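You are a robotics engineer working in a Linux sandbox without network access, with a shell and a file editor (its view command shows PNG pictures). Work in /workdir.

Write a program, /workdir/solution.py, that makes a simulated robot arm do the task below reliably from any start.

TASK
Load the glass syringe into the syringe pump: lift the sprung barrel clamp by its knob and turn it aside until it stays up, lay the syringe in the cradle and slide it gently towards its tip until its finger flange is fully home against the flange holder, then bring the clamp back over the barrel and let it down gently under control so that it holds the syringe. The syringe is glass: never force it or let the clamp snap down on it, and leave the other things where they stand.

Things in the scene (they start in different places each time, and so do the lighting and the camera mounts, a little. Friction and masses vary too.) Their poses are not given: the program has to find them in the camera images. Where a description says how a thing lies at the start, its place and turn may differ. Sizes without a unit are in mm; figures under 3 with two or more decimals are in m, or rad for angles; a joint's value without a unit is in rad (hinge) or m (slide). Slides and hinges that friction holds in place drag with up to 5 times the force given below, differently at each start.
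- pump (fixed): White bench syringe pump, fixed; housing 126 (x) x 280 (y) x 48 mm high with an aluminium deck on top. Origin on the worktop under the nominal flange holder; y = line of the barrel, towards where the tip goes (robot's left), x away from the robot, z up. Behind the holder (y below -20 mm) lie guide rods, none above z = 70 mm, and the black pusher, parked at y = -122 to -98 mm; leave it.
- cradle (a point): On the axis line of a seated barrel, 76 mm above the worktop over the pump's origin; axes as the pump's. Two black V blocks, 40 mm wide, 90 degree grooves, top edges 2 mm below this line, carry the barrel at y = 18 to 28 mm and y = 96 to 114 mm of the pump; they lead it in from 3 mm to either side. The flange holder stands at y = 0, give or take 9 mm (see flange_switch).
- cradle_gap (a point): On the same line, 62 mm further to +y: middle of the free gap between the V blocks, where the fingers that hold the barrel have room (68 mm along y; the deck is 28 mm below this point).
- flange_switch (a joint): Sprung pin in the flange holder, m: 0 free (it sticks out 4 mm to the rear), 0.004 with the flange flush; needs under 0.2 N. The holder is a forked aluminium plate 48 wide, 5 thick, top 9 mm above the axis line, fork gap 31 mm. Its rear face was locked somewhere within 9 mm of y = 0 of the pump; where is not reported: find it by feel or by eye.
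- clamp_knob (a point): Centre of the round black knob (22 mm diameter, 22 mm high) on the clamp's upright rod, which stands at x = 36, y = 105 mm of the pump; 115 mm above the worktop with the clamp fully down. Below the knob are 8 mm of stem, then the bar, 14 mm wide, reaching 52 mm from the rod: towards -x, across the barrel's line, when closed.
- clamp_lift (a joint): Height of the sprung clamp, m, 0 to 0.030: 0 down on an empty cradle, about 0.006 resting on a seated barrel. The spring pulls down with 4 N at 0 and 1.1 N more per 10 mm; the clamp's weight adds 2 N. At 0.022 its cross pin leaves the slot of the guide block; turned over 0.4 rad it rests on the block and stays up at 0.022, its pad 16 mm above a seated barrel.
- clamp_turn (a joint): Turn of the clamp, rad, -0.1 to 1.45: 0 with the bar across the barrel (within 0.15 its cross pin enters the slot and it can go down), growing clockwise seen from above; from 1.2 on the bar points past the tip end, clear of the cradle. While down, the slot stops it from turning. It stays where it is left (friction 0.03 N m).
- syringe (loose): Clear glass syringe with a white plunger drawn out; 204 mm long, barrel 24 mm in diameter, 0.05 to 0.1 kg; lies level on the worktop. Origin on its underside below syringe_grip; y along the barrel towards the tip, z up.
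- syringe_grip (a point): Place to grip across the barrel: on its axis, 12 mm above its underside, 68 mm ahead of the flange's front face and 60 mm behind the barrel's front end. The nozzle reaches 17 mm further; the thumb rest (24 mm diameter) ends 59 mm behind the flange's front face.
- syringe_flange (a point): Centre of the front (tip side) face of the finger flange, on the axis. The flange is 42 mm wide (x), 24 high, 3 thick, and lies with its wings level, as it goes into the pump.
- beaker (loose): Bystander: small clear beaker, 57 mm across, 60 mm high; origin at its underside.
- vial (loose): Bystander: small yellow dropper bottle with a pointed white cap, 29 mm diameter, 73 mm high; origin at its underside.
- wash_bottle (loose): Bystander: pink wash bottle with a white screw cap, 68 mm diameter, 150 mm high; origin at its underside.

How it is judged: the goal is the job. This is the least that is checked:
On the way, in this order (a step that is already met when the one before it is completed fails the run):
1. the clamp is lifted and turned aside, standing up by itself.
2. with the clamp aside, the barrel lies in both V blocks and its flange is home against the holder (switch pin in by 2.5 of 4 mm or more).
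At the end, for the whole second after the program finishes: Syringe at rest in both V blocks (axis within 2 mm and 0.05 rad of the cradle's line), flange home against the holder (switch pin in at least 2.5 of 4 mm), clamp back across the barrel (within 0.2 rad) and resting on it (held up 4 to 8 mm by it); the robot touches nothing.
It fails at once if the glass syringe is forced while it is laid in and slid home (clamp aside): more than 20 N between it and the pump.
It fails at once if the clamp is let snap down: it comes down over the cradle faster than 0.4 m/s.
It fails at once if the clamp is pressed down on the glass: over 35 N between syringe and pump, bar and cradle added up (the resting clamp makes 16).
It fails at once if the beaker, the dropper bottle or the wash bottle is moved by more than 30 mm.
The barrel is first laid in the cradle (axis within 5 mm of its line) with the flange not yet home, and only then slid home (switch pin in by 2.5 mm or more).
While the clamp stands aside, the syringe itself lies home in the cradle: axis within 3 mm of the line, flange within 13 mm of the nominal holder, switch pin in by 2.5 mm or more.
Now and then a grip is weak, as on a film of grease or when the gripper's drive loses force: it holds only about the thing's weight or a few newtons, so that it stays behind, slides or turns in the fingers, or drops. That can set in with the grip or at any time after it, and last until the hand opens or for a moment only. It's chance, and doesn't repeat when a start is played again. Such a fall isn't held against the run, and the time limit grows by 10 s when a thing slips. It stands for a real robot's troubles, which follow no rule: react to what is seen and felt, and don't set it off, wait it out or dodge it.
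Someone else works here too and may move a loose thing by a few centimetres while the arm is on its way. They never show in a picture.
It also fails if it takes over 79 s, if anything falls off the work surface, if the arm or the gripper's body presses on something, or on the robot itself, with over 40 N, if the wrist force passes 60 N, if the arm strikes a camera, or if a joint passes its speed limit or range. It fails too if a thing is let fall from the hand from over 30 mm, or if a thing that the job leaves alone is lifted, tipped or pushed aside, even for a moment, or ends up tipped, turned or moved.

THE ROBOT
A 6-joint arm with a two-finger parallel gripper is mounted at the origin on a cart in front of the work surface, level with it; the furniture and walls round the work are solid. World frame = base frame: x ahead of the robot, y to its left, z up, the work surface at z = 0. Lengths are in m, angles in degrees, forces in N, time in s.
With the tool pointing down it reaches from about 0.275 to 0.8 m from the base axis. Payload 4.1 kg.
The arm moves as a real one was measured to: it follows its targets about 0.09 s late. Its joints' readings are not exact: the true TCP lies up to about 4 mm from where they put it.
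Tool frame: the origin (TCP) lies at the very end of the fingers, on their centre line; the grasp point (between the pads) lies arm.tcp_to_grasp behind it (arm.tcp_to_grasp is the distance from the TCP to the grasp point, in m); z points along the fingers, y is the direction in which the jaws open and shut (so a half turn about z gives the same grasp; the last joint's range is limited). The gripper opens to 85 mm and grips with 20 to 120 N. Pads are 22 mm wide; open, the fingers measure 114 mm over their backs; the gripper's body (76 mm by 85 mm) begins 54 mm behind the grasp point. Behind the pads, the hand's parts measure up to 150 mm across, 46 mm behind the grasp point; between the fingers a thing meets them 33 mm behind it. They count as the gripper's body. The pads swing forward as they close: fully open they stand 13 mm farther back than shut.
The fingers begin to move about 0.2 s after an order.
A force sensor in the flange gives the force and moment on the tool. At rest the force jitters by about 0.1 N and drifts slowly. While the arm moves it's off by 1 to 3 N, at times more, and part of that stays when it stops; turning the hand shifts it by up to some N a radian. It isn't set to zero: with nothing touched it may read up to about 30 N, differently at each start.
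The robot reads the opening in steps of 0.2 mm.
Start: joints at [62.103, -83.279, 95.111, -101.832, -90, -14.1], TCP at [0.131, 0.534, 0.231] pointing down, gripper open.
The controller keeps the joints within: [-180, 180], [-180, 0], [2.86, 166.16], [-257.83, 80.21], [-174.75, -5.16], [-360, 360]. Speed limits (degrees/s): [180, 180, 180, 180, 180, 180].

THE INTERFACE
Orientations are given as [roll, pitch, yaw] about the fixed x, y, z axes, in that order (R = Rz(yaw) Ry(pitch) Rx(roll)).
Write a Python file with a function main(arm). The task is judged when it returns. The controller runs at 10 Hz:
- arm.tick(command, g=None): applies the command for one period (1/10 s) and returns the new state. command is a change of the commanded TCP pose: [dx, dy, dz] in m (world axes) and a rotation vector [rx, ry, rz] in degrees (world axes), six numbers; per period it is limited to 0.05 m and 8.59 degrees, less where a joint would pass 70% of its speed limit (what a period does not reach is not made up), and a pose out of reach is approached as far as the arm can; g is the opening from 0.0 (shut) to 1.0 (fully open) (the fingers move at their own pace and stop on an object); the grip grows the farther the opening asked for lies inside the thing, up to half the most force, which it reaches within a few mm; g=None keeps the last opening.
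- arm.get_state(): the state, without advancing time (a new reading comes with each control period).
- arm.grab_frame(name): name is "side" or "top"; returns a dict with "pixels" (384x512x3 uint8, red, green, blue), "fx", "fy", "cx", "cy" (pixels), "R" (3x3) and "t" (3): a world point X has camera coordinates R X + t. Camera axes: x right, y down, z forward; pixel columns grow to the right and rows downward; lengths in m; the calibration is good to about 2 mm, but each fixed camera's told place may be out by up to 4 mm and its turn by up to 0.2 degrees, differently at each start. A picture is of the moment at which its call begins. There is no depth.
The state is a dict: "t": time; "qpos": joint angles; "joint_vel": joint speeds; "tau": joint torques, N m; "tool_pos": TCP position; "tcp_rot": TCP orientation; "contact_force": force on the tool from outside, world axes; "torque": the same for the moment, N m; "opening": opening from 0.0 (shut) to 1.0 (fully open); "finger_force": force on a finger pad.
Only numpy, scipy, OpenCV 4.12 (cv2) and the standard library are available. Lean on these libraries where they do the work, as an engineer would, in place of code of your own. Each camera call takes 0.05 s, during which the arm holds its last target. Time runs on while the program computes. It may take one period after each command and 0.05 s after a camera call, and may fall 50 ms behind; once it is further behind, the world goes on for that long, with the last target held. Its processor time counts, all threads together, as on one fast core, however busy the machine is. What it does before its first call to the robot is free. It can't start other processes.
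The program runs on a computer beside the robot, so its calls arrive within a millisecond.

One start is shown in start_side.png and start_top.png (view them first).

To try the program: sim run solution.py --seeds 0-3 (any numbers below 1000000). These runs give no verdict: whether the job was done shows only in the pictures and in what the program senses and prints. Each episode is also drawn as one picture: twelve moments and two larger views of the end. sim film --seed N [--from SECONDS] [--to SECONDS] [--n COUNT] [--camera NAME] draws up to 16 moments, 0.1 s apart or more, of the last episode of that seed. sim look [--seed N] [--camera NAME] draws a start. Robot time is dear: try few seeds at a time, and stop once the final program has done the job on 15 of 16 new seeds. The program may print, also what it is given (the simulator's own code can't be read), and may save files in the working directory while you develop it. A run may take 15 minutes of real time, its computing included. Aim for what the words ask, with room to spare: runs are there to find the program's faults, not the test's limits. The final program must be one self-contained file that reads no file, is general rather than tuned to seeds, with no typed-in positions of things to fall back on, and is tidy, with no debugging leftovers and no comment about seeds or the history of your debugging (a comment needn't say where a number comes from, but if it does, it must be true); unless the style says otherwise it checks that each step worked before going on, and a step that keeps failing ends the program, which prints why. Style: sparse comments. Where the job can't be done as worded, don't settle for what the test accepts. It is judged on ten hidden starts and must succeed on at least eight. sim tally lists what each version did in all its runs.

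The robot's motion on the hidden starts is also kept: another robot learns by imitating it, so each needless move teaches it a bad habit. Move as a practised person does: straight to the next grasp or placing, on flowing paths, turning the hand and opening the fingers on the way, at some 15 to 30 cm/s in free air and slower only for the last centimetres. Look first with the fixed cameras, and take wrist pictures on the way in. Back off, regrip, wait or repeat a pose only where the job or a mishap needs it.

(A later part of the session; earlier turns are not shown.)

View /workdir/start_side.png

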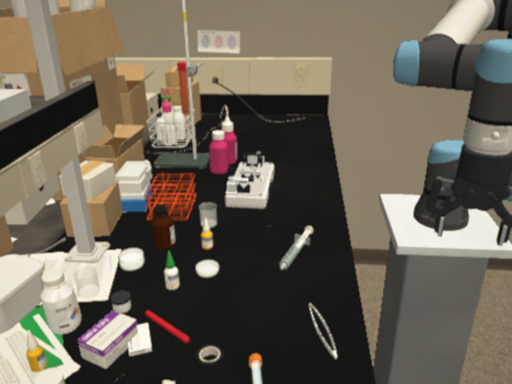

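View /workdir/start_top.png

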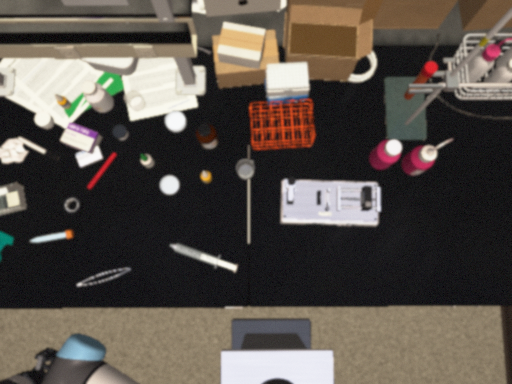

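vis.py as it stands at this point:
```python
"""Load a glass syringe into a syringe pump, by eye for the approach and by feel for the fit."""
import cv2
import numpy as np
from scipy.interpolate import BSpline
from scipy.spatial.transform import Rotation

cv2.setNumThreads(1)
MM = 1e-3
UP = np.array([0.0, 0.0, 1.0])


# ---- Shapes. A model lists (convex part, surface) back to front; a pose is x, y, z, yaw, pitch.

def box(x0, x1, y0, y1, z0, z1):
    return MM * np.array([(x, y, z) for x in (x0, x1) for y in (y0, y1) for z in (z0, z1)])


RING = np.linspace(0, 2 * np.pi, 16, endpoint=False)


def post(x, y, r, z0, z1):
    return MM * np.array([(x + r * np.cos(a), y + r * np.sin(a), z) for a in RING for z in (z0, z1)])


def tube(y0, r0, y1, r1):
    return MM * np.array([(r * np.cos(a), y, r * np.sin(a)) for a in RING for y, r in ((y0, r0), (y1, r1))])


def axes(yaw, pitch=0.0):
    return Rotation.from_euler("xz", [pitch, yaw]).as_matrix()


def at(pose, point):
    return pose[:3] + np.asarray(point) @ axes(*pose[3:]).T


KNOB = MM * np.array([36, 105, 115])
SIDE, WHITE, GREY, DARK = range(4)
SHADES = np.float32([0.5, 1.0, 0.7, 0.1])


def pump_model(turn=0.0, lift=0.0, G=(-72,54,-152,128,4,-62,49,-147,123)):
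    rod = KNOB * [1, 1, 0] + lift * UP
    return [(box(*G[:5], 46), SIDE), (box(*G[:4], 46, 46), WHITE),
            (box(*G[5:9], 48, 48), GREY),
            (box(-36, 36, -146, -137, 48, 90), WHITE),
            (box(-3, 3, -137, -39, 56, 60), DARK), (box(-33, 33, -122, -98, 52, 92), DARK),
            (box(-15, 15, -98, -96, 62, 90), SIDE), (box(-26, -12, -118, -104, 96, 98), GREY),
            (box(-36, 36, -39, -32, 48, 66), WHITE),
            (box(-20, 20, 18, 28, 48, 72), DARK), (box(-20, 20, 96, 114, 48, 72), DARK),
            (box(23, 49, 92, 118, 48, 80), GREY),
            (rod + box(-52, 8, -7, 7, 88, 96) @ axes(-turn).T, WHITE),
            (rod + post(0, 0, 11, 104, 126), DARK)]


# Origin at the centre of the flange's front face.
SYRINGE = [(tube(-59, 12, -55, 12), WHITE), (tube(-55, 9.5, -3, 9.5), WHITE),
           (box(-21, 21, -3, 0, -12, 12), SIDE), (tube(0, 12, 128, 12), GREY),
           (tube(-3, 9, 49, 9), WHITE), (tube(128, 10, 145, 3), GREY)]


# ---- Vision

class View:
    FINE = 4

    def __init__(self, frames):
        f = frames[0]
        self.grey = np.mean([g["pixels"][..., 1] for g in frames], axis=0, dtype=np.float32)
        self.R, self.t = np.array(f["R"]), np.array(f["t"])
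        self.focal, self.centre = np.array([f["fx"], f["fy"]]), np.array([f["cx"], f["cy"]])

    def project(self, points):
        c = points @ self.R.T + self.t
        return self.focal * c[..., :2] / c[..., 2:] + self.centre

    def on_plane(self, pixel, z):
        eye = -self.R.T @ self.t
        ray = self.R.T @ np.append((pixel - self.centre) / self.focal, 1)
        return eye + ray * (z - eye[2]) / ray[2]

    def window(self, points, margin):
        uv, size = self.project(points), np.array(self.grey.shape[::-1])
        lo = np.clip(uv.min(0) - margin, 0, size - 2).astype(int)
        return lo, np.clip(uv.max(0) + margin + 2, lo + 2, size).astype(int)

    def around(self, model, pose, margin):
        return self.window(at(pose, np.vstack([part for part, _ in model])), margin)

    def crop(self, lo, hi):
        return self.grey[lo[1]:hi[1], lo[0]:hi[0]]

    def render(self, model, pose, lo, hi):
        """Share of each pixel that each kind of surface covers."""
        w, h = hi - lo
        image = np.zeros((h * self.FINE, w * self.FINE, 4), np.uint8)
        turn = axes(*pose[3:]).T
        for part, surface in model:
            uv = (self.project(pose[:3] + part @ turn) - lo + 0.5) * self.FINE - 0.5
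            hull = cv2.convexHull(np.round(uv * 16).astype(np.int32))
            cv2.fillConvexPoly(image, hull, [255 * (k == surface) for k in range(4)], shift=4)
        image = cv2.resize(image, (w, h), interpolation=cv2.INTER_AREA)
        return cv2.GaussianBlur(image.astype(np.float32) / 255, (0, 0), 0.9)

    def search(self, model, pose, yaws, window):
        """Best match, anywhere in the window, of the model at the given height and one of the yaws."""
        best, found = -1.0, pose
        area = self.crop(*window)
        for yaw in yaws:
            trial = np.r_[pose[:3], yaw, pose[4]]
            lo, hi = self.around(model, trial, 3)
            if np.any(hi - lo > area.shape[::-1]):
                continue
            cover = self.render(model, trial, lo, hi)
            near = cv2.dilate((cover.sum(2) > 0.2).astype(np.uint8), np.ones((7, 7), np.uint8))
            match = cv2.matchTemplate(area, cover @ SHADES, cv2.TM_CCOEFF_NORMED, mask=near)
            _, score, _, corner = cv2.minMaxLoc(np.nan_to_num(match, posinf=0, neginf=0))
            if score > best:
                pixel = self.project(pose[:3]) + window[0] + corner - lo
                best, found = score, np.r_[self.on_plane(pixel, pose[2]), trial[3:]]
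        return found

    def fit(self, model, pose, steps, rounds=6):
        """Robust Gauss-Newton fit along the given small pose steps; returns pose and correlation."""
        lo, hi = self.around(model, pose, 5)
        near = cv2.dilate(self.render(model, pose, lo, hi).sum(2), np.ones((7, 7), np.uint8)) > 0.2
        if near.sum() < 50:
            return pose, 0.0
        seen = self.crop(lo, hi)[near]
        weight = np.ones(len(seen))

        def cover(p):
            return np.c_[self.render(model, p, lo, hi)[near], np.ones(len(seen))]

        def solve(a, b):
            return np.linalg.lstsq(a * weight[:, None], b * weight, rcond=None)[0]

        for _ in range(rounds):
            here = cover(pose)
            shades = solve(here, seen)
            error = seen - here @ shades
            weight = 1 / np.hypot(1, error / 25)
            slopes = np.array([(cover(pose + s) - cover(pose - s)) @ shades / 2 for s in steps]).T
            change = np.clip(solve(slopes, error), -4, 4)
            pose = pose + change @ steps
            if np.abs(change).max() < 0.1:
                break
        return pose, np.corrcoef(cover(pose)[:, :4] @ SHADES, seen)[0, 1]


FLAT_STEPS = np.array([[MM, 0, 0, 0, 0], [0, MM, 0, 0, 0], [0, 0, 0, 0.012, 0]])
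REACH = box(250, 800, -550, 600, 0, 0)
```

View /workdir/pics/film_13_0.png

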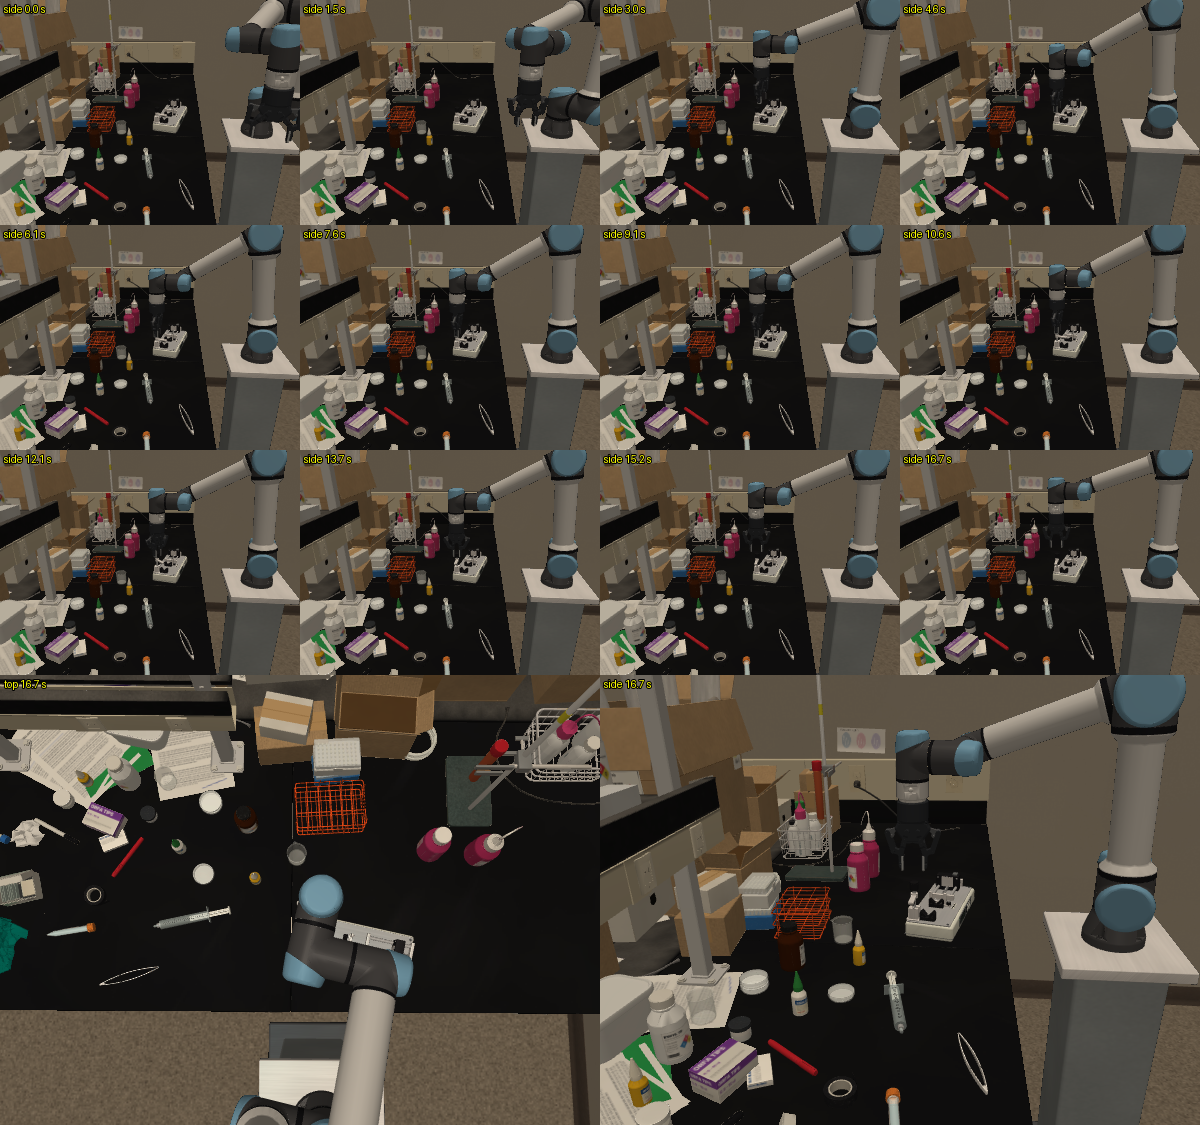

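```bash
cd /workdir; python3 - <<'E'
s=open('vis.py').read()
a=s.index('def pump_model');b=s.index('# Origin at the centre')
s=s[:a].rstrip()+'''

PUMP = [(box(-71, 55, -150, 130, 8, 41), SIDE), (box(-71, 55, -150, 130, 41, 41), WHITE),
        (box(-60, 50, -147, 129, 48, 48), GREY), (box(-34, 34, -151, -143, 48, 70), GREY),
        (box(-1.5, 1.5, -137, -39, 55, 56), DARK), (box(-32, 32, -122, -98, 53, 90), DARK),
        (box(-16, 16, -98, -97, 61, 91), SIDE), (box(-26, -14, -117, -103, 98, 98), GREY),
        (box(-36, 36, -39, -32, 65, 65), WHITE),
        *[(half_vee(side, *span), DARK) for span in ((18, 28), (96, 114)) for side in (-1, 1)],
        (box(23, 49, 98, 112, 48, 81), GREY), (box(-16, 42, 98, 112, 90, 96), WHITE),
        (post(36, 105, 11, 104, 126), DARK)]

'''+s[b:]
s=s.replace('def axes(','''def half_vee(side, y0, y1):
    outline = (0, 48), (20, 48), (20, 74), (15, 74), (0, 59)
    return MM * np.array([(side * x, y, z) for x, z in outline for y in (y0, y1)])


def axes(''')
open('vis.py','w').write(s)
E
cat > ctl.py <<'E'


def find_holder(view, pump):
    """y of the holder's rear face on the pump, from the dark screw that locks it."""
    x, y = np.meshgrid(np.arange(-38, -24, 0.5), np.arange(-8, 17, 0.5), indexing="ij")
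    grid = view.project(at(pump, MM * np.dstack([x, y, np.full_like(x, 56)])))
    patch = cv2.GaussianBlur(cv2.remap(view.grey, np.float32(grid), None, cv2.INTER_CUBIC), (0, 0), 6)
    return MM * np.clip(y.flat[patch.argmin()] - 5, -9, 9)


# ---- Motion and touch

class Failure(Exception):
    pass


def ease(u):
    u = np.clip(u, 0, 1)
    return u * u * (3 - 2 * u)


def eased_steps(total, count):
    return np.diff(total * ease(np.linspace(0, 1, count + 1)))


class Hand:
    """The commanded pose; at yaw and pitch 0 the fingers point down and open along x."""
    SPAN = 85 * MM
    LEVER = 0.29

    def __init__(self, arm):
        self.arm, self.state = arm, arm.get_state()
        self.pose = np.r_[self.tcp, np.radians(self.state["tcp_rot"][2] - 90), 0]
        self.speed = 0.0
        self.readings = []
        self.bias = np.zeros((2, 3))

    @property
    def tcp(self):
        return np.array(self.state["tool_pos"])

    @property
    def width(self):
        return self.state["opening"] * self.SPAN

    @property
    def frame(self):
        return Rotation.from_euler("xyz", self.state["tcp_rot"], degrees=True).as_matrix()

    @property
    def force(self):
        """Force on the fingers; its level part comes from the moment, which is far steadier."""
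        force, moment = (self.readings[-1] - self.bias) @ self.frame.T
        return np.array([-moment[1] / self.LEVER, moment[0] / self.LEVER, force[2]])

    def tare(self, count=3):
        self.bias = np.mean(self.readings[-count:], axis=0)

    def command(self, pose, width=None):
        shift = pose[:3] - self.pose[:3]
        turn = Rotation.from_matrix(axes(*pose[3:]) @ axes(*self.pose[3:]).T).as_rotvec(degrees=True)
        self.state = self.arm.tick([*shift, *turn], None if width is None else width / self.SPAN)
        self.pose, self.speed = pose, np.linalg.norm(shift) / TICK
        self.readings.append(np.array([self.state["contact_force"], self.state["torque"]]) @ self.frame)

    def step(self, shift=(0, 0, 0), turn=0.0, width=None):
        self.command(self.pose + np.r_[shift, turn, 0], width)

    def give(self):
        """Level step that yields to the force on the fingers."""
        return np.clip(0.1 * self.force * [1, 1, 0], -2, 2) * MM

    def move(self, via, goal, width=None, end_speed=0.02, stop=None):
        """Follow a path with rounded corners, turning on the way. False if stop(distance left) ends it."""
        start = self.pose
        corners = [start[:3], *via, goal[:3]]
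        points = [corners[0]]
        u = np.linspace(0, 1, 20)[:, None]
        for i in range(1, len(corners) - 1):
            ends = []
            for j in (i - 1, i + 1):
                leg = corners[j] - corners[i]
                share = 0.7 if j in (0, len(corners) - 1) else 0.5
                ends.append(leg * min(share, 0.07 / (np.linalg.norm(leg) + 1e-9)))
            points.extend(corners[i] + (1 - u) ** 2 * ends[0] + u ** 2 * ends[1])
        points = np.array(points + [corners[-1]])
        arc = np.r_[0, np.cumsum(np.linalg.norm(np.diff(points, axis=0), axis=1))]
        length = max(arc[-1], 1e-6)
        turn = goal[3:] - start[3:]
        cruise = min(0.28, length / (np.abs(turn).max() + 1e-6))
        done = 0.0
        while done < length:
            braking = np.sqrt((end_speed + 0.02) ** 2 + 0.8 * (length - done)) - 0.02
            done = min(length, done + TICK * min(cruise, self.speed + 0.06, braking))
            place = [np.interp(done, arc, column) for column in points.T]
            self.command(np.r_[place, start[3:] + turn * ease((done / length - 0.1) / 0.75)], width)
            if stop and stop(length - done):
                return False
        return True

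    def close_on(self, size, centre):
        """Close on a round thing; if it is fixed (centre), move over to it when one pad meets it first."""
        jaw = axes(self.pose[3])[:, 0]
        self.step(width=self.width - 4 * MM)
        self.tare(2)
        order, sidestep, met = self.width - 4 * MM, 0.0, not centre
        for _ in range(20):
            order = max(order - (4 if centre else 7) * MM, size - 7 * MM)
            push = self.force @ jaw
            if not met and abs(push) > 1:
                met, sidestep = True, np.sign(push) * max(self.width - size, 0) / 2 + push / 4000
            part = np.clip(sidestep, -3 * MM, 3 * MM)
            sidestep -= part
            before = self.width
            relief = 0.03 * MM * max(self.force[2] - 2, 0) * UP
            self.step((part * jaw if part else self.give()) + relief, width=order)
            if self.width < size + 2 * MM and before - self.width < 1 * MM:
                break
        return self.holds(size)

    def holds(self, size):
        return size - 5 * MM < self.width < size + 2 * MM

    def release(self, width):
        for order in (self.width + 2 * MM, self.width + 6 * MM, width, width):
            self.step(width=order)


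# ---- The job

TICK = 0.1
KNOB_SIZE, BARREL = 22 * MM, 24 * MM
AXIS_HEIGHT = 76 * MM
CLAMP_UP, CLAMP_STOP = 22 * MM, 1.45
GAP_MIDDLE, RUN_UP = 62 * MM, 13 * MM
GRIP_DEPTH = 9 * MM
TRAVEL_HEIGHT = 0.185


def above(place, z=TRAVEL_HEIGHT):
    return np.r_[place[:2], z]


class Job:
    def __init__(self, arm):
        self.arm, self.hand = arm, Hand(arm)

    def look(self, camera, count=1):
        return View([self.arm.grab_frame(camera) for _ in range(count)])

    def survey(self):
        top, side = self.look("top", 2), self.look("side", 2)
        bench = top.window(REACH, 0)
        middle = REACH.mean(0)
        pump = top.search(PUMP, np.r_[middle, 0, 0], np.radians(range(-48, 49, 8)), bench)
        self.pump_top, score = top.fit(PUMP, pump, FLAT_STEPS, 12)
        self.pump_side, _ = side.fit(PUMP, self.pump_top, FLAT_STEPS, 12)
        self.pump = self.pump_top + (self.pump_side - self.pump_top) * [0.5, 0.15, 0, 0.4, 0]
        self.holder = find_holder(top, self.pump_top)
        guess = top.search(SYRINGE, np.r_[middle + BARREL / 2 * UP, 0, 0], np.radians(range(-60, 61, 10)), bench)
        self.syr_top, s1 = top.fit(SYRINGE, guess, FLAT_STEPS, 12)
        self.syr_side, s2 = side.fit(SYRINGE, self.syr_top, FLAT_STEPS, 12)
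        print('survey',self.pump*U,self.syr_top*U,score,s1,s2,self.holder)

    def lower_clamp(self, expected):
        hand = self.hand
        for _ in range(80):
            left = hand.pose[2] - expected
            hand.step(hand.give() - np.clip(0.35 * left, 0.5 * MM, 3 * MM) * UP)
            if hand.force[2] > -3:
                break
        z = hand.tcp[2]
        hand.step(hand.give() + (z - hand.pose[2]) * UP)
        return z

    def run(self):
        hand = self.hand
        self.survey()
        grip = at(self.pump, KNOB) - 8 * MM * UP
        hand.move([above(grip)], np.r_[grip, self.pump[3] + CLAMP_STOP, 0], 52 * MM)
        print('knob',hand.close_on(KNOB_SIZE, True),hand.state['t'])
        base = hand.tcp[2]
        for rise in eased_steps(26 * MM, 7):
            hand.step(hand.give() + rise * UP)
        for _ in range(50):
            left = hand.pose[3] - self.pump[3]
            hand.step(hand.give(), -min(np.clip(0.4 * left, 0.025, 0.12), 0.04 * (_ + 1)))
            if abs((hand.readings[-1] - hand.bias)[1, 2]) > 0.27:
                break
        print('stop at',hand.state['tcp_rot'][2]-90-np.degrees(self.pump[3]))
        hand.step(hand.give(), self.pump[3] - hand.pose[3])
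        rest = self.lower_clamp(base + CLAMP_UP)
        knob = hand.pose.copy()
        print('rest',(rest-base)*1e3,'knob err',(knob[:3]-grip)*1e3,hand.force)
        self.pump[:2] += knob[:2] - grip[:2]
        offset = (self.pump - self.pump_top) * [1, 1, 0, 0, 0]
        hand.release(55 * MM)
        ahead = GAP_MIDDLE - self.holder
        self.syringe = self.syr_top + offset
        n=[0]
        def moved(left):
            n[0]+=1
            if n[0]%2: return False
            side = self.look("side")
            pose, score = side.fit(SYRINGE, self.syr_side, FLAT_STEPS, 2)
            print('(%d %.2f %.1f)'%(left*1e3,score,np.linalg.norm((pose-self.syr_side)[:2])*1e3),end='')
            if left>.03 and (score<.85 or np.linalg.norm((pose-self.syr_side)[:2])>.003):
                pose = side.search(SYRINGE, self.syr_side, self.syr_side[3]+np.radians(range(-24,25,6)), side.around(SYRINGE,self.syr_side,35))
                pose, score = side.fit(SYRINGE, pose, FLAT_STEPS)
                print('MOVED',hand.state['t'],(pose-self.syr_side)*U,score)
                if score>.85:
                    self.syringe+=pose-self.syr_side;self.syr_side=pose
                    return True
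        via=[above(hand.pose,.175)]
        while True:
            grip = at(self.syringe, [0, ahead, -GRIP_DEPTH])
            if hand.move(via+[above(grip, np.clip(hand.pose[2],.06,.13))], np.r_[grip, self.syringe[3:]], stop=moved):break
            via=[]
        print('\nsyr',hand.close_on(BARREL, False),hand.state['t'],hand.force,(hand.tcp-grip)*1e3)
        depth = BARREL / 2 - hand.tcp[2]
        seat = at(self.pump, [0, GAP_MIDDLE - RUN_UP, AXIS_HEIGHT - depth])
        def lost(left):
            n[0]+=1
            if n[0]%3==0:self.look('side')
            return not hand.holds(BARREL)
        if not hand.move([above(hand.pose), above(seat)], np.r_[seat + 4 * MM * UP, self.pump[3:]], end_speed=0.005,stop=lost):
            print('LOST',hand.state['t']);return
        hand.step(-0.4 * MM * UP);hand.step(-0.4 * MM * UP)
        hand.tare()
        across, along, _ = axes(self.pump[3]).T
        for _ in range(30):
            hand.step(hand.give() - 0.3 * MM * UP)
            if hand.force[2] > 2:
                break
        print('touch',hand.state['t'],(hand.tcp-seat)@axes(self.pump[3])*1e3,hand.force)
        hand.step((hand.tcp[2] + 0.3 * MM - hand.pose[2]) * UP)
        for _ in range(40):
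            left = RUN_UP - (hand.pose[:3] - seat) @ along
            hand.step(along * np.clip(0.2 * left, 0.6 * MM, 1.5 * MM) + across * (hand.give() @ across) + 0.03 * MM * max(hand.force[2] - 1.5, 0) * UP)
            if hand.force @ along < -3 or left < -7 * MM:
                break
        print('home',hand.state['t'],((hand.tcp-seat)@axes(self.pump[3])-[0,RUN_UP,0])*1e3,hand.force)
        hand.step(-0.6 * MM * along)
        hand.release(44 * MM)
        self.look('side')
        hand.move([above(hand.pose, 0.17), above(knob, 0.17)], knob)
        print('knob',hand.close_on(KNOB_SIZE, True),hand.state['t'])
        base = hand.tcp[2]
        for rise in eased_steps(4 * MM, 2):
            hand.step(hand.give() + rise * UP)
        for turn in eased_steps(CLAMP_STOP, 15):
            hand.step(hand.give(), turn)
        rest = self.lower_clamp(base - 16 * MM)
        print('lift',22+(rest-base)*1e3,hand.force)
        hand.release(50 * MM)
        hand.move([], hand.pose + [0, 0, 0.06, 0, 0])

U=np.array([1e3,1e3,1e3,57.3,57.3])
def main(arm):
    Job(arm).run()
E
cat > harness.py <<'E'

_main=main
def main(arm):
    import pickle
    np.set_printoptions(precision=2,suppress=True,linewidth=200)
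    log=[];frames=[]
    class W:
        tcp_to_grasp=arm.tcp_to_grasp
        def get_state(s):return arm.get_state()
        def tick(s,c,g=None):
            st=arm.tick(c,g);log.append((list(c),g,st));return st
        def grab_frame(s,n):
            f=arm.grab_frame(n);frames.append((len(log),n,f));return f
    try:
        _main(W())
        if 'EXTRA' in globals(): EXTRA(W())
    finally:
        k=int(abs(frames[0][2]['t'][0])*1e7)%100000
        print('log',k);pickle.dump((log,frames),open(f'/workdir/data/l{k}.pkl','wb'))
E
cat > show.py <<'E'
import pickle,sys,numpy as np
from scipy.spatial.transform import Rotation as Ro
np.set_printoptions(precision=1,suppress=True,linewidth=200,floatmode='fixed')
log,fr=pickle.load(open(f'data/l{sys.argv[1]}.pkl','rb'));a,b=map(float,sys.argv[2:4]);B=None
for c,g,s in log:
    if a<=s['t']<=b:
        R=Ro.from_euler('xyz',s['tcp_rot'],degrees=True).as_matrix();w=np.array([s['contact_force'],s['torque']])@R
        if B is None:B=w
        F,T=(w-B)@R.T
        print('%.2f'%s['t'],np.array(c[:3])*1e3,s['tool_pos']*1e3,'%.1f'%s['tcp_rot'][2],np.array([-T[1]/.29,T[0]/.29,F[2]]),'%.2f w%.1f f%.1f'%(T[2],s['opening']*85,s['finger_force']))
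E
cat vis.py ctl.py harness.py > dev.py; time sim run dev.py --seeds 1-4
```

```text
seed 1: ran (24.37 s, 0.38 s of it while the program computed)
  peaks (forces smoothed over 0.04 s; joint_speed as a share of its limit): {'wrist_N': 12.16, 'joint_speed': 0.61}
  printed:
    survey [632.05 -47.81   0.    11.19   0.  ] [457.64 189.2   12.   -39.22   0.  ] 0.981399502941508 0.9941697445615436 0.9626921547567646 -0.0035
    knob True 4.875
    stop at -2.8360016938087345
    rest 22.23450194741229 knob err [ 4.2  -3.06 23.25] [-3.03 -0.48  1.63]
    (347 0.96 0.1)(305 0.96 0.1)(249 0.96 0.1)(193 0.96 0.1)(137 0.96 0.1)(81 0.96 0.1)(38 0.95 0.1)(10 0.85 0.4)(0 0.73 0.7)
    syr True 11.625 [ 0.34 -0.02  3.05] [0.21 0.02 0.3 ]
    touch 15.425 [-0.06 -0.01  1.11] [-1.35 -0.01  2.82]
    home 16.625 [-0.2  -1.84  1.37] [ 1.16 -3.36 -0.56]
    knob True 19.175
    lift 5.83459511781146 [-0.56  0.34 -0.73]
    log 79064
seed 2: ran (26.3 s, 0.35 s of it while the program computed)
  peaks (forces smoothed over 0.04 s; joint_speed as a share of its limit): {'wrist_N': 15.89, 'joint_speed': 0.59}; upsets: ['syringe was moved 19 mm at 10.2 s']
  printed:
    survey [ 410.99 -195.05    0.    -10.3     0.  ] [429.4  250.57  12.    -5.3    0.  ] 0.9731348232949442 0.9916827256512454 0.9662867902475348 0.001
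    knob True 4.95
    stop at 0.030364942027276243
    rest 22.188483855600488 knob err [-2.85 -8.12 23.29] [-2.83  0.97  3.15]
    (527 0.97 0.0)(485 0.97 0.0)(429 0.97 0.0)(373 0.97 0.0)(317 0.97 0.0)(261 0.97 0.0)(205 0.97 0.0)(149 -0.60 10.2)MOVED 10.4 [16.69 -9.11  0.    0.01  0.  ] 0.9679106113832754
    (96 0.97 0.1)(48 0.94 0.2)(16 0.91 0.3)(0 0.84 0.1)
    syr True 12.45 [0.41 0.18 2.39] [0.16 0.04 0.26]
    touch 16.95 [-0.08  0.01  1.12] [-3.11  1.44  6.58]
    home 18.45 [-0.34  0.06  1.46] [-0.51 -3.59 -1.1 ]
    knob True 21.0
    lift 5.636038912685251 [-0.56  0.69  1.92]
    log 13384
seed 3: ran (26.07 s, 0.33 s of it while the program computed)
  peaks (forces smoothed over 0.04 s; joint_speed as a share of its limit): {'wrist_N': 9.06, 'joint_speed': 0.6}; upsets: ['syringe was moved 25 mm at 1.2 s']
  printed:
    survey [544.96 -85.09   0.     2.02   0.  ] [329.56 257.73  12.    -9.94   0.  ] 0.9713804530962546 0.9919293580122643 0.9689221933859481 -0.009000000000000001
    knob True 4.725
    stop at -1.4209615331119219
    rest 22.257913963865256 knob err [ 2.37  3.95 22.74] [-3.01 -0.18  0.92]
    (500 -0.60 7.9)MOVED 8.425 [-12.66  21.52   0.     0.12   0.  ] 0.9705542134200046
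    (470 0.97 0.3)(414 0.97 0.2)(358 0.97 0.3)(302 0.97 0.2)(246 0.97 0.3)(190 0.97 0.2)(134 0.97 0.2)(79 0.97 0.2)(36 0.96 0.3)(9 0.89 0.4)(0 0.78 0.5)
    syr True 12.125 [0.6  0.22 2.98] [0.25 0.06 0.31]
    touch 16.825 [-0.05 -0.02  0.46] [-1.43  0.07  2.28]
    home 18.325 [-0.13 -0.26  0.8 ] [ 0.89 -5.46 -0.85]
    knob True 20.875
    lift 5.839406120079111 [-0.43  0.29 -0.91]
    log 37716
seed 4: ran (25.74 s, 0.34 s of it while the program computed)
  peaks (forces smoothed over 0.04 s; joint_speed as a share of its limit): {'wrist_N': 15.37, 'joint_speed': 0.57}
  printed:
    survey [489.   -94.95   0.   -10.68   0.  ] [483.82 324.02  12.     2.68   0.  ] 0.9788202810696343 0.9954365832621217 0.9652764221467964 0.001
    knob True 4.7417
    stop at -2.8441784000918844
    rest 22.141258404771726 knob err [ 3.8  -2.52 23.02] [-2.48  0.22  2.03]
    (502 0.97 0.1)(460 0.97 0.0)(404 0.97 0.0)(348 0.97 0.0)(292 0.97 0.0)(236 0.97 0.0)(180 0.97 0.0)(124 0.96 0.0)(70 0.96 0.0)(30 0.95 0.1)(6 0.88 0.1)(0 0.79 0.0)
    syr True 12.3417 [0.18 0.09 2.61] [0.18 0.09 0.3 ]
    touch 16.6917 [-0.12  0.02  1.08] [-2.07  0.64  4.21]
    home 17.9917 [-0.45 -1.13  1.35] [-0.64 -3.05 -0.94]
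    knob True 20.5417
    lift 5.903893337553349 [-0.46  0.04 -0.8 ]
    log 48188
seed 1 drawn, picture: /workdir/pics/film_17_1.png
seed 2 drawn, picture: /workdir/pics/film_17_2.png
seed 3 drawn, picture: /workdir/pics/film_17_3.png
seed 4 drawn, picture: /workdir/pics/film_17_4.png
4 run

real	1m36.609s
user	0m0.062s
sys	0m0.013s
```

View /workdir/pics/film_17_2.png

```bash
cd /workdir; python3 show.py 13384 3.7 8.3; python3 show.py 13384 11.7 13; python3 show.py 13384 15.7 25
```

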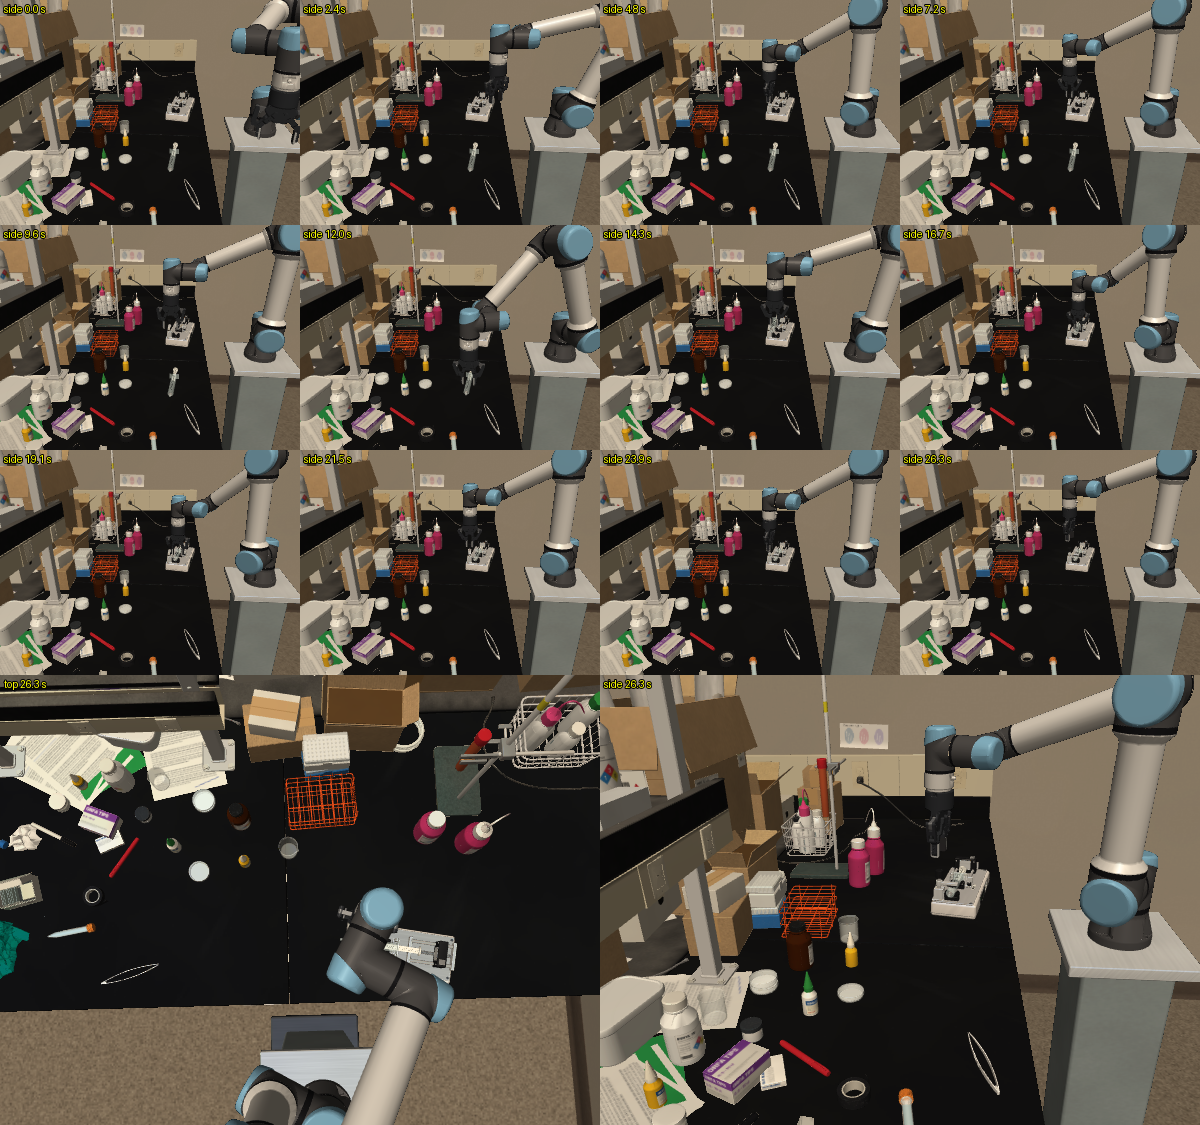

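```text
3.75 [ 0.0  0.0 -6.2] [465.1 -98.1 112.7] 162.8 [-0.0  0.0  0.0] 0.00 w52.0 f0.0
3.85 [ 0.0  0.0 -0.2] [465.1 -98.1 107.8] 162.8 [-0.1  0.0 -0.2] -0.01 w52.0 f0.0
3.95 [0.0 0.0 0.0] [465.1 -98.1 107.0] 162.8 [ 0.0 -0.1  0.1] -0.01 w52.0 f0.0
4.05 [ 0.0 -0.0  0.0] [465.2 -98.2 107.0] 162.8 [-0.0  0.0  0.1] -0.00 w52.0 f0.0
4.15 [0.0 0.0 0.0] [465.2 -98.2 107.0] 162.8 [-0.0 -0.0  0.1] -0.00 w47.9 f0.0
4.25 [-0.0  0.0  0.0] [465.2 -98.2 107.0] 162.8 [-0.0 -0.0 -0.1] -0.01 w44.0 f0.0
4.35 [0.0 0.0 0.0] [465.2 -98.2 107.0] 162.8 [-0.0  0.0  0.1] 0.00 w39.9 f0.0
4.45 [0.0 0.0 0.0] [465.2 -98.2 107.0] 162.8 [-0.0 -0.1  0.3] -0.02 w36.0 f0.0
4.55 [-0.0 -0.0  0.0] [465.2 -98.8 107.3] 162.8 [-2.6 -5.6  3.4] -0.01 w32.1 f3.2
4.65 [-0.9 -2.9  0.0] [ 464.9 -100.2  107.6] 162.7 [-4.4 -8.3  6.1] -0.02 w28.0 f4.9
4.75 [-0.9 -2.9  0.1] [ 464.2 -102.7  107.7] 162.7 [-4.1 -6.3  7.3] -0.03 w24.2 f3.7
4.85 [-0.2 -0.6  0.2] [ 463.8 -104.4  107.9] 162.7 [-2.8 -1.3 10.1] -0.04 w20.7 f34.1
4.95 [-0.3 -0.1  0.2] [ 463.6 -104.7  108.1] 162.8 [-1.5  1.3  9.5] -0.05 w19.8 f61.5
5.05 [-0.1  0.1  1.4] [ 463.2 -104.6  108.3] 162.8 [ 1.0  0.1 -1.5] -0.04 w19.8 f60.5
5.15 [0.1 0.0 3.7] [ 462.8 -104.4  109.7] 162.8 [ 3.2 -1.4 -7.0] -0.04 w19.8 f59.7
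5.25 [ 0.3 -0.1  5.1] [ 462.9 -104.4  113.4] 162.8 [ 2.7 -1.1 -7.5] -0.04 w19.8 f59.7
5.35 [ 0.3 -0.1  5.5] [ 463.1 -104.5  118.4] 162.8 [ 1.8 -0.6 -7.8] -0.03 w19.8 f59.7
5.45 [ 0.2 -0.1  5.1] [ 463.3 -104.5  123.6] 162.8 [ 1.0 -0.4 -8.8] -0.04 w19.8 f59.7
5.55 [ 0.1 -0.0  3.7] [ 463.4 -104.6  128.3] 162.8 [ 0.4 -0.2 -8.8] -0.05 w19.8 f59.6
5.65 [ 0.0 -0.0  1.4] [ 463.4 -104.6  131.5] 162.8 [ 0.0 -0.1 -9.2] -0.05 w19.8 f59.6
5.75 [ 0.0 -0.0  0.0] [ 463.4 -104.6  132.8] 162.1 [ 0.0 -0.2 -9.1] 0.03 w19.8 f59.4
5.85 [ 0.0 -0.0  0.0] [ 463.4 -104.6  133.0] 159.4 [ 0.2 -0.7 -9.2] 0.04 w19.8 f59.4
5.95 [ 0.0 -0.1  0.0] [ 463.4 -104.7  133.0] 154.4 [ 0.1 -1.1 -9.8] 0.04 w19.8 f59.4
6.05 [ 0.0 -0.1  0.0] [ 463.4 -104.8  133.0] 147.9 [-0.2 -1.6 -8.6] 0.04 w19.8 f59.4
6.15 [-0.0 -0.2  0.0] [ 463.4 -105.0  133.0] 141.1 [-0.4 -1.6 -9.4] 0.03 w19.8 f59.4
6.25 [-0.0 -0.2  0.0] [ 463.4 -105.1  133.0] 134.2 [-0.5 -1.5 -9.3] 0.02 w19.8 f59.4
6.35 [-0.0 -0.1  0.0] [ 463.3 -105.2  133.0] 127.3 [-0.6 -1.4 -9.2] 0.02 w19.8 f59.4
6.45 [-0.1 -0.1  0.0] [ 463.3 -105.4  132.9] 120.4 [-0.8 -1.3 -8.9] 0.02 w19.8 f59.4
6.55 [-0.1 -0.1  0.0] [ 463.2 -105.5  132.9] 113.6 [-0.9 -1.2 -9.5] 0.01 w19.8 f59.4
6.65 [-0.1 -0.1  0.0] [ 463.1 -105.6  132.9] 106.7 [-1.1 -1.1 -9.9] 0.01 w19.8 f59.4
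6.75 [-0.1 -0.1  0.0] [ 463.0 -105.7  132.9] 99.8 [-1.2 -1.0 -9.1] 0.01 w19.8 f59.4
6.85 [-0.1 -0.1  0.0] [ 462.9 -105.8  132.9] 93.3 [-1.3 -0.9 -8.9] 0.00 w19.8 f59.4
6.95 [-0.1 -0.1  0.0] [ 462.7 -105.9  132.9] 88.1 [-1.2 -0.7 -9.0] -0.01 w19.8 f59.4
7.05 [-0.1 -0.1  0.0] [ 462.7 -106.0  132.9] 84.8 [-0.9 -0.5 -9.1] -0.00 w19.8 f59.4
7.15 [-0.1 -0.1  0.0] [ 462.6 -106.0  132.9] 82.7 [-0.6 -0.3 -8.7] -0.01 w19.8 f59.4
7.25 [-0.1 -0.0  0.0] [ 462.5 -106.0  132.9] 81.2 [-0.6 -0.3 -9.2] 0.24 w19.8 f59.4
7.35 [-0.1 -0.0  0.0] [ 462.4 -106.1  132.9] 79.7 [-0.5 -0.3 -9.3] 0.54 w19.8 f59.4
7.45 [-0.1 -0.0  0.0] [ 462.4 -106.1  132.9] 79.1 [-0.3 -0.2 -9.3] 0.65 w19.8 f59.4
7.55 [-0.0 -0.0 -1.2] [ 462.4 -106.1  132.6] 79.6 [-0.3 -0.0 -8.8] 0.52 w19.8 f59.4
7.65 [-0.0 -0.0 -0.8] [ 462.4 -106.1  131.6] 79.7 [ 0.1 -0.0 -9.0] 0.51 w19.8 f59.4
7.75 [ 0.0 -0.0 -0.5] [ 462.4 -106.1  130.9] 79.7 [ 0.1 -0.0 -9.2] 0.50 w19.8 f59.4
7.85 [ 0.0 -0.0 -0.5] [ 462.4 -106.1  130.4] 79.7 [-1.3  0.1 -4.6] 0.51 w19.8 f59.9
7.95 [-0.1  0.0 -0.5] [ 462.5 -106.3  130.3] 79.7 [-3.6  0.8  2.5] 0.52 w19.8 f60.7
8.05 [-0.4  0.1  0.2] [ 462.5 -106.3  130.3] 79.7 [-2.9  1.0  3.1] 0.51 w19.8 f60.9
8.15 [0.0 0.0 0.0] [ 462.3 -106.2  130.3] 79.7 [-0.6  0.5  0.1] 0.52 w19.8 f60.4
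8.25 [0.0 0.0 0.0] [ 462.3 -106.2  130.3] 79.7 [-0.4  0.4  0.1] 0.50 w19.8 f60.4
11.75 [-0.0 -0.0  0.0] [450.9 296.8   3.0] 84.7 [-0.0  0.0  0.0] 0.00 w54.9 f0.0
11.85 [0.0 0.0 0.0] [450.9 296.8   3.0] 84.7 [-0.0 -0.0  0.1] -0.00 w50.8 f0.0
11.95 [-0.0 -0.0  0.0] [450.9 296.8   3.0] 84.7 [-0.0  0.0  0.2] -0.01 w44.0 f0.0
12.05 [-0.0  0.0  0.0] [450.9 296.8   3.0] 84.7 [-0.0  0.0  0.1] -0.00 w36.9 f0.0
12.15 [-0.0  0.0  0.0] [450.9 296.8   3.0] 84.7 [-0.0  0.0  0.3] 0.00 w29.9 f0.0
12.25 [-0.0  0.0  0.0] [450.9 296.8   3.1] 84.7 [-0.7 -0.3  1.7] 0.00 w23.2 f14.2
12.35 [-0.1 -0.0  0.0] [451.0 296.9   3.3] 84.7 [-0.6 -0.3  3.9] 0.00 w21.7 f58.6
12.45 [-0.1 -0.0  0.1] [451.0 296.9   3.3] 84.7 [0.4 0.2 2.5] -0.00 w21.7 f58.6
12.55 [0.0 0.0 6.1] [450.6 296.7   4.6] 84.7 [-0.1  0.0 -1.9] 0.00 w21.7 f58.7
12.65 [ 0.0  0.0 12.1] [450.5 296.6  11.5] 84.7 [-0.0  0.0 -1.5] -0.01 w21.7 f58.7
12.80 [ 0.0  0.0 18.1] [450.5 296.7  25.5] 84.7 [-0.1 -0.0 -2.7] -0.00 w21.7 f58.8
12.90 [ 0.0  0.0 24.1] [450.6 296.7  43.5] 84.7 [-0.0  0.0 -2.1] -0.01 w21.7 f58.8
13.00 [ 0.0  0.0 28.0] [450.8 296.8  68.0] 84.7 [ 0.0  0.1 -2.2] 0.00 w21.7 f58.8
15.70 [  0.0   0.0 -10.9] [ 416.9 -155.0   89.8] 79.7 [-0.0  0.0  0.0] 0.00 w21.7 f58.8
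15.80 [ 0.0  0.0 -6.9] [ 416.8 -154.9   79.6] 79.7 [-0.1 -0.0 -0.3] 0.01 w21.7 f58.8
15.95 [ 0.0  0.0 -2.2] [ 416.8 -154.9   73.0] 79.7 [ 0.0 -0.1 -0.0] 0.03 w21.7 f58.8
16.05 [ 0.0  0.0 -0.4] [ 416.8 -154.9   71.3] 79.7 [ 0.1 -0.0 -0.0] 0.02 w21.7 f58.8
16.15 [ 0.0  0.0 -0.4] [ 416.8 -154.9   70.8] 79.7 [-0.0 -0.1 -0.2] 0.03 w21.7 f58.8
16.25 [-0.0 -0.0 -0.3] [ 416.9 -154.9   70.4] 79.7 [-0.0  0.0 -0.2] 0.01 w21.7 f58.8
16.35 [-0.0  0.0 -0.3] [ 416.8 -154.9   70.1] 79.7 [ 0.0 -0.0 -0.1] 0.02 w21.7 f58.8
16.45 [-0.0 -0.0 -0.3] [ 416.9 -154.9   69.8] 79.7 [ 0.0 -0.0 -0.4] 0.01 w21.7 f58.8
16.55 [-0.0  0.0 -0.3] [ 416.9 -154.9   69.5] 79.7 [-0.0  0.0 -0.2] 0.01 w21.7 f58.8
16.65 [-0.0  0.0 -0.3] [ 416.8 -154.9   69.2] 79.7 [ 0.0 -0.0 -0.2] 0.02 w21.7 f58.8
16.75 [-0.0  0.0 -0.3] [ 416.8 -154.9   68.9] 79.7 [-0.0 -0.0 -0.3] 0.00 w21.7 f58.8
16.85 [-0.0  0.0 -0.3] [ 416.8 -154.9   68.6] 79.7 [-0.7  0.2  1.0] -0.02 w21.7 f58.9
16.95 [-0.1  0.0 -0.3] [ 416.8 -154.9   68.4] 79.7 [-3.1  1.4  6.5] 0.00 w21.7 f59.5
17.05 [0.0 0.0 0.6] [ 416.8 -154.9   68.4] 79.7 [-1.9  0.6  3.1] -0.01 w21.7 f59.1
17.15 [0.1 1.5 0.1] [ 416.8 -154.5   68.6] 79.7 [-0.0 -0.1 -0.6] 0.02 w21.7 f58.7
17.25 [0.3 1.5 0.0] [ 416.9 -153.1   68.7] 79.7 [-0.0  0.0 -0.7] 0.00 w21.7 f58.7
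17.35 [0.3 1.5 0.0] [ 417.1 -151.6   68.7] 79.7 [ 0.0 -0.0 -0.4] 0.00 w21.7 f58.7
17.45 [0.3 1.5 0.0] [ 417.4 -150.2   68.7] 79.7 [-0.0 -0.0 -1.2] 0.01 w21.7 f58.7
17.55 [0.2 1.4 0.0] [ 417.7 -148.7   68.7] 79.7 [ 0.0 -0.0 -0.8] 0.01 w21.7 f58.7
17.65 [0.2 1.1 0.0] [ 417.9 -147.4   68.7] 79.7 [-0.0 -0.0 -0.6] 0.00 w21.7 f58.7
17.75 [0.2 0.9 0.0] [ 418.1 -146.4   68.7] 79.7 [-0.0 -0.0 -1.1] 0.01 w21.7 f58.7
17.85 [0.1 0.7 0.0] [ 418.3 -145.5   68.7] 79.7 [-0.0 -0.1 -0.5] 0.00 w21.7 f58.7
17.95 [0.1 0.6 0.0] [ 418.4 -144.8   68.7] 79.7 [ 0.0 -0.2 -0.7] 0.00 w21.7 f58.7
18.05 [0.1 0.6 0.0] [ 418.5 -144.2   68.7] 79.7 [ 0.0 -0.1 -0.4] -0.00 w21.7 f58.7
18.15 [0.1 0.6 0.0] [ 418.6 -143.6   68.7] 79.7 [-0.0 -0.2 -0.7] 0.01 w21.7 f58.7
18.25 [0.1 0.6 0.0] [ 418.7 -143.1   68.7] 79.7 [ 0.0 -0.2  0.1] -0.00 w21.7 f58.7
18.35 [0.1 0.6 0.0] [ 418.8 -142.5   68.7] 79.7 [-0.0 -0.2 -0.3] 0.02 w21.7 f58.8
18.45 [0.1 0.6 0.0] [ 418.9 -142.0   68.7] 79.7 [-0.5 -3.6 -1.2] 0.01 w21.7 f58.8
18.55 [-0.1 -0.6  0.0] [ 418.9 -142.1   68.8] 79.7 [-0.5 -4.1 -1.8] 0.02 w21.7 f58.8
18.65 [0.0 0.0 0.0] [ 418.9 -142.2   68.7] 79.7 [-0.3 -2.3 -1.0] 0.01 w21.7 f58.8
18.75 [0.0 0.0 0.0] [ 418.9 -142.2   68.7] 79.7 [-0.3 -2.2 -1.0] 0.01 w21.7 f58.8
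18.85 [0.0 0.0 0.0] [ 418.9 -142.2   68.7] 79.7 [-0.4 -2.2 -1.0] 0.01 w23.7 f3.7
18.95 [0.0 0.0 0.0] [ 418.9 -142.0   68.8] 79.7 [ 0.0 -0.0  0.3] 0.01 w27.6 f0.0
19.10 [0.0 0.0 6.0] [ 418.8 -141.9   70.3] 79.7 [-0.0 -0.0 -0.4] 0.02 w44.0 f0.0
19.20 [ 0.0  0.0 12.0] [ 418.8 -141.9   77.2] 79.7 [-0.0 -0.0 -0.4] 0.01 w44.0 f0.0
19.30 [ 0.0  0.0 18.0] [ 418.9 -141.9   90.1] 79.7 [-0.0 -0.1 -0.6] 0.02 w44.0 f0.0
19.40 [ 1.1  0.9 23.9] [ 419.3 -141.7  109.0] 79.7 [-0.1 -0.1 -0.9] 0.01 w44.0 f0.0
19.50 [ 5.4  4.4 27.0] [ 421.7 -140.1  133.1] 79.7 [-0.2 -0.2 -0.7] 0.02 w44.0 f0.0
19.60 [13.9 11.4 14.2] [ 429.2 -134.4  156.6] 79.7 [-0.3 -0.4  1.2] 0.01 w44.0 f0.0
19.70 [14.9 12.3 -4.1] [ 442.5 -123.7  167.5] 79.7 [-0.1 -0.1  2.1] 0.00 w44.0 f0.0
19.80 [  7.0   5.8 -12.8] [ 454.9 -113.1  163.0] 79.7 [0.3 0.2 1.7] 0.01 w44.0 f0.0
19.90 [  1.0   0.8 -12.0] [ 460.8 -107.7  151.2] 79.7 [0.2 0.2 0.3] 0.02 w44.0 f0.0
20.00 [ 0.0  0.0 -8.1] [ 462.1 -106.4  140.1] 79.7 [0.0 0.1 0.1] 0.01 w44.0 f0.0
20.10 [ 0.0  0.0 -2.6] [ 462.2 -106.2  133.1] 79.7 [-0.0 -0.0 -0.1] 0.02 w44.0 f0.0
20.20 [0.0 0.0 0.0] [ 462.3 -106.2  130.6] 79.7 [-0.0 -0.1  0.1] 0.00 w44.0 f0.0
20.30 [ 0.0 -0.0  0.0] [ 462.3 -106.3  130.3] 79.7 [ 0.0 -0.0  0.4] 0.01 w44.0 f0.0
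20.40 [0.0 0.0 0.0] [ 462.3 -106.3  130.3] 79.7 [-0.1 -0.0  0.4] 0.02 w39.9 f0.0
20.50 [-0.0  0.0  0.0] [ 462.3 -106.3  130.3] 79.7 [-0.0 -0.1  0.3] 0.01 w36.0 f0.0
20.60 [ 0.0 -0.0  0.0] [ 462.4 -106.3  130.3] 79.7 [-0.0 -0.0  0.3] 0.02 w31.9 f0.0
20.70 [-0.0 -0.0  0.0] [ 462.4 -106.3  130.3] 79.7 [ 0.0 -0.0  0.3] 0.01 w28.0 f0.0
20.80 [0.0 0.0 0.0] [ 462.3 -106.3  130.3] 79.7 [-0.0 -0.0  0.5] 0.01 w23.9 f0.0
20.90 [0.0 0.0 0.0] [ 462.3 -106.3  130.4] 79.7 [-3.4  0.5  4.9] 0.01 w20.7 f33.1
21.00 [-0.8  0.2  0.1] [ 462.1 -106.4  130.5] 79.7 [-1.8  0.2  4.7] 0.01 w19.8 f61.2
21.10 [-0.2  0.0  2.0] [ 461.5 -106.1  130.9] 79.7 [ 4.3 -1.0 -8.6] 0.02 w19.8 f59.8
21.20 [ 0.4 -0.1  2.0] [ 461.5 -106.1  132.4] 79.7 [ 4.4 -1.1 -8.2] -0.01 w19.8 f59.8
21.30 [ 0.4 -0.1  0.0] [ 461.7 -106.1  133.7] 80.0 [ 2.1 -0.5 -8.5] -0.02 w19.8 f59.8
21.40 [ 0.2 -0.0  0.0] [ 461.9 -106.1  133.9] 81.5 [ 1.1 -0.3 -8.8] -0.03 w19.8 f59.8
21.50 [ 0.1 -0.0  0.0] [ 462.1 -106.1  133.8] 84.7 [ 0.8 -0.2 -8.5] -0.03 w19.8 f59.8
21.60 [ 0.1 -0.0  0.0] [ 462.2 -106.1  133.8] 89.5 [ 1.0 -0.1 -8.1] -0.04 w19.8 f59.8
21.70 [ 0.1 -0.0  0.0] [ 462.3 -106.1  133.8] 95.6 [ 1.4  0.1 -7.8] -0.03 w19.8 f59.8
21.80 [0.1 0.0 0.0] [ 462.4 -106.1  133.8] 102.6 [ 1.8  0.4 -8.8] -0.03 w19.8 f59.8
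21.90 [0.2 0.0 0.0] [ 462.6 -106.1  133.8] 110.3 [ 2.0  0.7 -7.6] -0.02 w19.8 f59.8
22.00 [0.2 0.1 0.0] [ 462.8 -106.0  133.8] 118.4 [ 1.9  0.9 -8.4] -0.03 w19.8 f59.8
22.10 [0.2 0.1 0.0] [ 462.9 -105.9  133.8] 126.7 [ 1.7  1.1 -7.5] -0.01 w19.8 f59.8
22.20 [0.2 0.1 0.0] [ 463.1 -105.8  133.8] 134.7 [ 1.5  1.3 -7.8] -0.00 w19.8 f59.8
22.30 [0.1 0.1 0.0] [ 463.2 -105.6  133.8] 142.2 [ 1.2  1.3 -8.6] -0.00 w19.8 f59.8
22.40 [0.1 0.1 0.0] [ 463.4 -105.5  133.7] 149.0 [ 0.9  1.3 -7.8] 0.01 w19.8 f59.8
22.50 [0.1 0.1 0.0] [ 463.4 -105.4  133.7] 154.7 [ 0.7  1.2 -8.8] 0.00 w19.8 f59.8
22.60 [0.1 0.1 0.0] [ 463.5 -105.3  133.7] 159.0 [ 0.5  1.0 -8.7] 0.02 w19.8 f59.8
22.70 [0.0 0.1 0.0] [ 463.6 -105.2  133.7] 161.6 [ 0.3  0.8 -7.6] 0.02 w19.8 f59.8
22.80 [ 0.0  0.1 -3.0] [ 463.6 -105.1  132.9] 162.6 [-0.2  0.6 -7.5] 0.03 w19.8 f59.9
22.90 [-0.0  0.1 -3.0] [ 463.6 -105.1  130.3] 162.8 [-0.1  0.2 -7.2] 0.02 w19.8 f59.9
23.00 [-0.0  0.0 -3.0] [ 463.6 -105.1  127.3] 162.8 [-0.0  0.0 -6.7] 0.03 w19.8 f59.9
23.10 [-0.0  0.0 -3.0] [ 463.6 -105.0  124.3] 162.8 [-0.1  0.0 -6.7] 0.02 w19.8 f60.0
23.20 [-0.0  0.0 -2.7] [ 463.6 -105.0  121.4] 162.8 [-0.1  0.0 -6.3] 0.04 w19.8 f60.0
23.30 [-0.0  0.0 -1.8] [ 463.6 -105.0  118.9] 162.8 [-0.0 -0.0 -6.1] 0.03 w19.8 f60.0
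23.40 [-0.0 -0.0 -1.2] [ 463.6 -105.0  117.2] 162.8 [-0.0  0.0 -6.0] 0.02 w19.8 f60.0
23.50 [-0.0  0.0 -0.8] [ 463.6 -105.0  116.1] 162.8 [-0.0  0.0 -5.4] 0.03 w19.8 f60.0
23.60 [-0.0  0.0 -0.5] [ 463.6 -105.0  115.4] 162.8 [-0.0  0.0 -5.7] 0.03 w19.8 f60.0
23.70 [-0.0  0.0 -0.5] [ 463.6 -105.0  114.9] 162.8 [-0.1  0.0 -5.4] 0.03 w19.8 f60.0
23.80 [-0.0  0.0 -0.5] [ 463.6 -105.0  114.5] 162.8 [ 0.1  0.3 -3.0] 0.02 w19.8 f60.3
23.90 [ 0.0  0.0 -0.5] [ 463.8 -105.1  114.2] 162.8 [-0.2  0.7  0.8] 0.01 w19.8 f60.7
24.00 [-0.0  0.1  0.2] [ 463.9 -105.1  114.1] 162.8 [-0.5  0.7  1.9] 0.01 w19.8 f60.8
24.10 [0.0 0.0 0.0] [ 463.9 -105.1  114.1] 162.8 [-0.5  0.3  0.8] 0.02 w19.8 f60.8
24.20 [0.0 0.0 0.0] [ 463.9 -105.1  114.1] 162.8 [-0.4  0.3  1.1] 0.02 w19.8 f60.8
24.30 [0.0 0.0 0.0] [ 463.8 -105.0  114.0] 162.8 [-0.3 -0.1 -0.7] 0.05 w21.9 f1.0
24.40 [0.0 0.0 0.0] [ 463.9 -105.1  114.2] 162.8 [ 0.2 -0.0  1.0] 0.06 w25.8 f0.0
24.50 [0.0 0.0 6.0] [ 463.8 -105.0  115.7] 162.8 [ 0.1 -0.0  0.1] 0.05 w39.0 f0.0
24.60 [ 0.0  0.0 12.0] [ 463.8 -105.0  122.7] 162.8 [ 0.1 -0.1 -0.3] 0.06 w49.9 f0.0
24.70 [ 0.0  0.0 16.8] [ 463.9 -105.1  135.3] 162.8 [ 0.1 -0.1 -1.5] 0.07 w49.9 f0.0
24.80 [ 0.0  0.0 12.8] [ 464.1 -105.2  150.5] 162.8 [ 0.1 -0.1 -0.1] 0.06 w49.9 f0.0
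24.90 [0.0 0.0 8.8] [ 464.1 -105.2  162.7] 162.8 [ 0.1 -0.1  0.4] 0.06 w49.9 f0.0
25.00 [0.0 0.0 3.7] [ 464.1 -105.2  170.6] 162.8 [ 0.1 -0.1  0.4] 0.05 w49.9 f0.0
```

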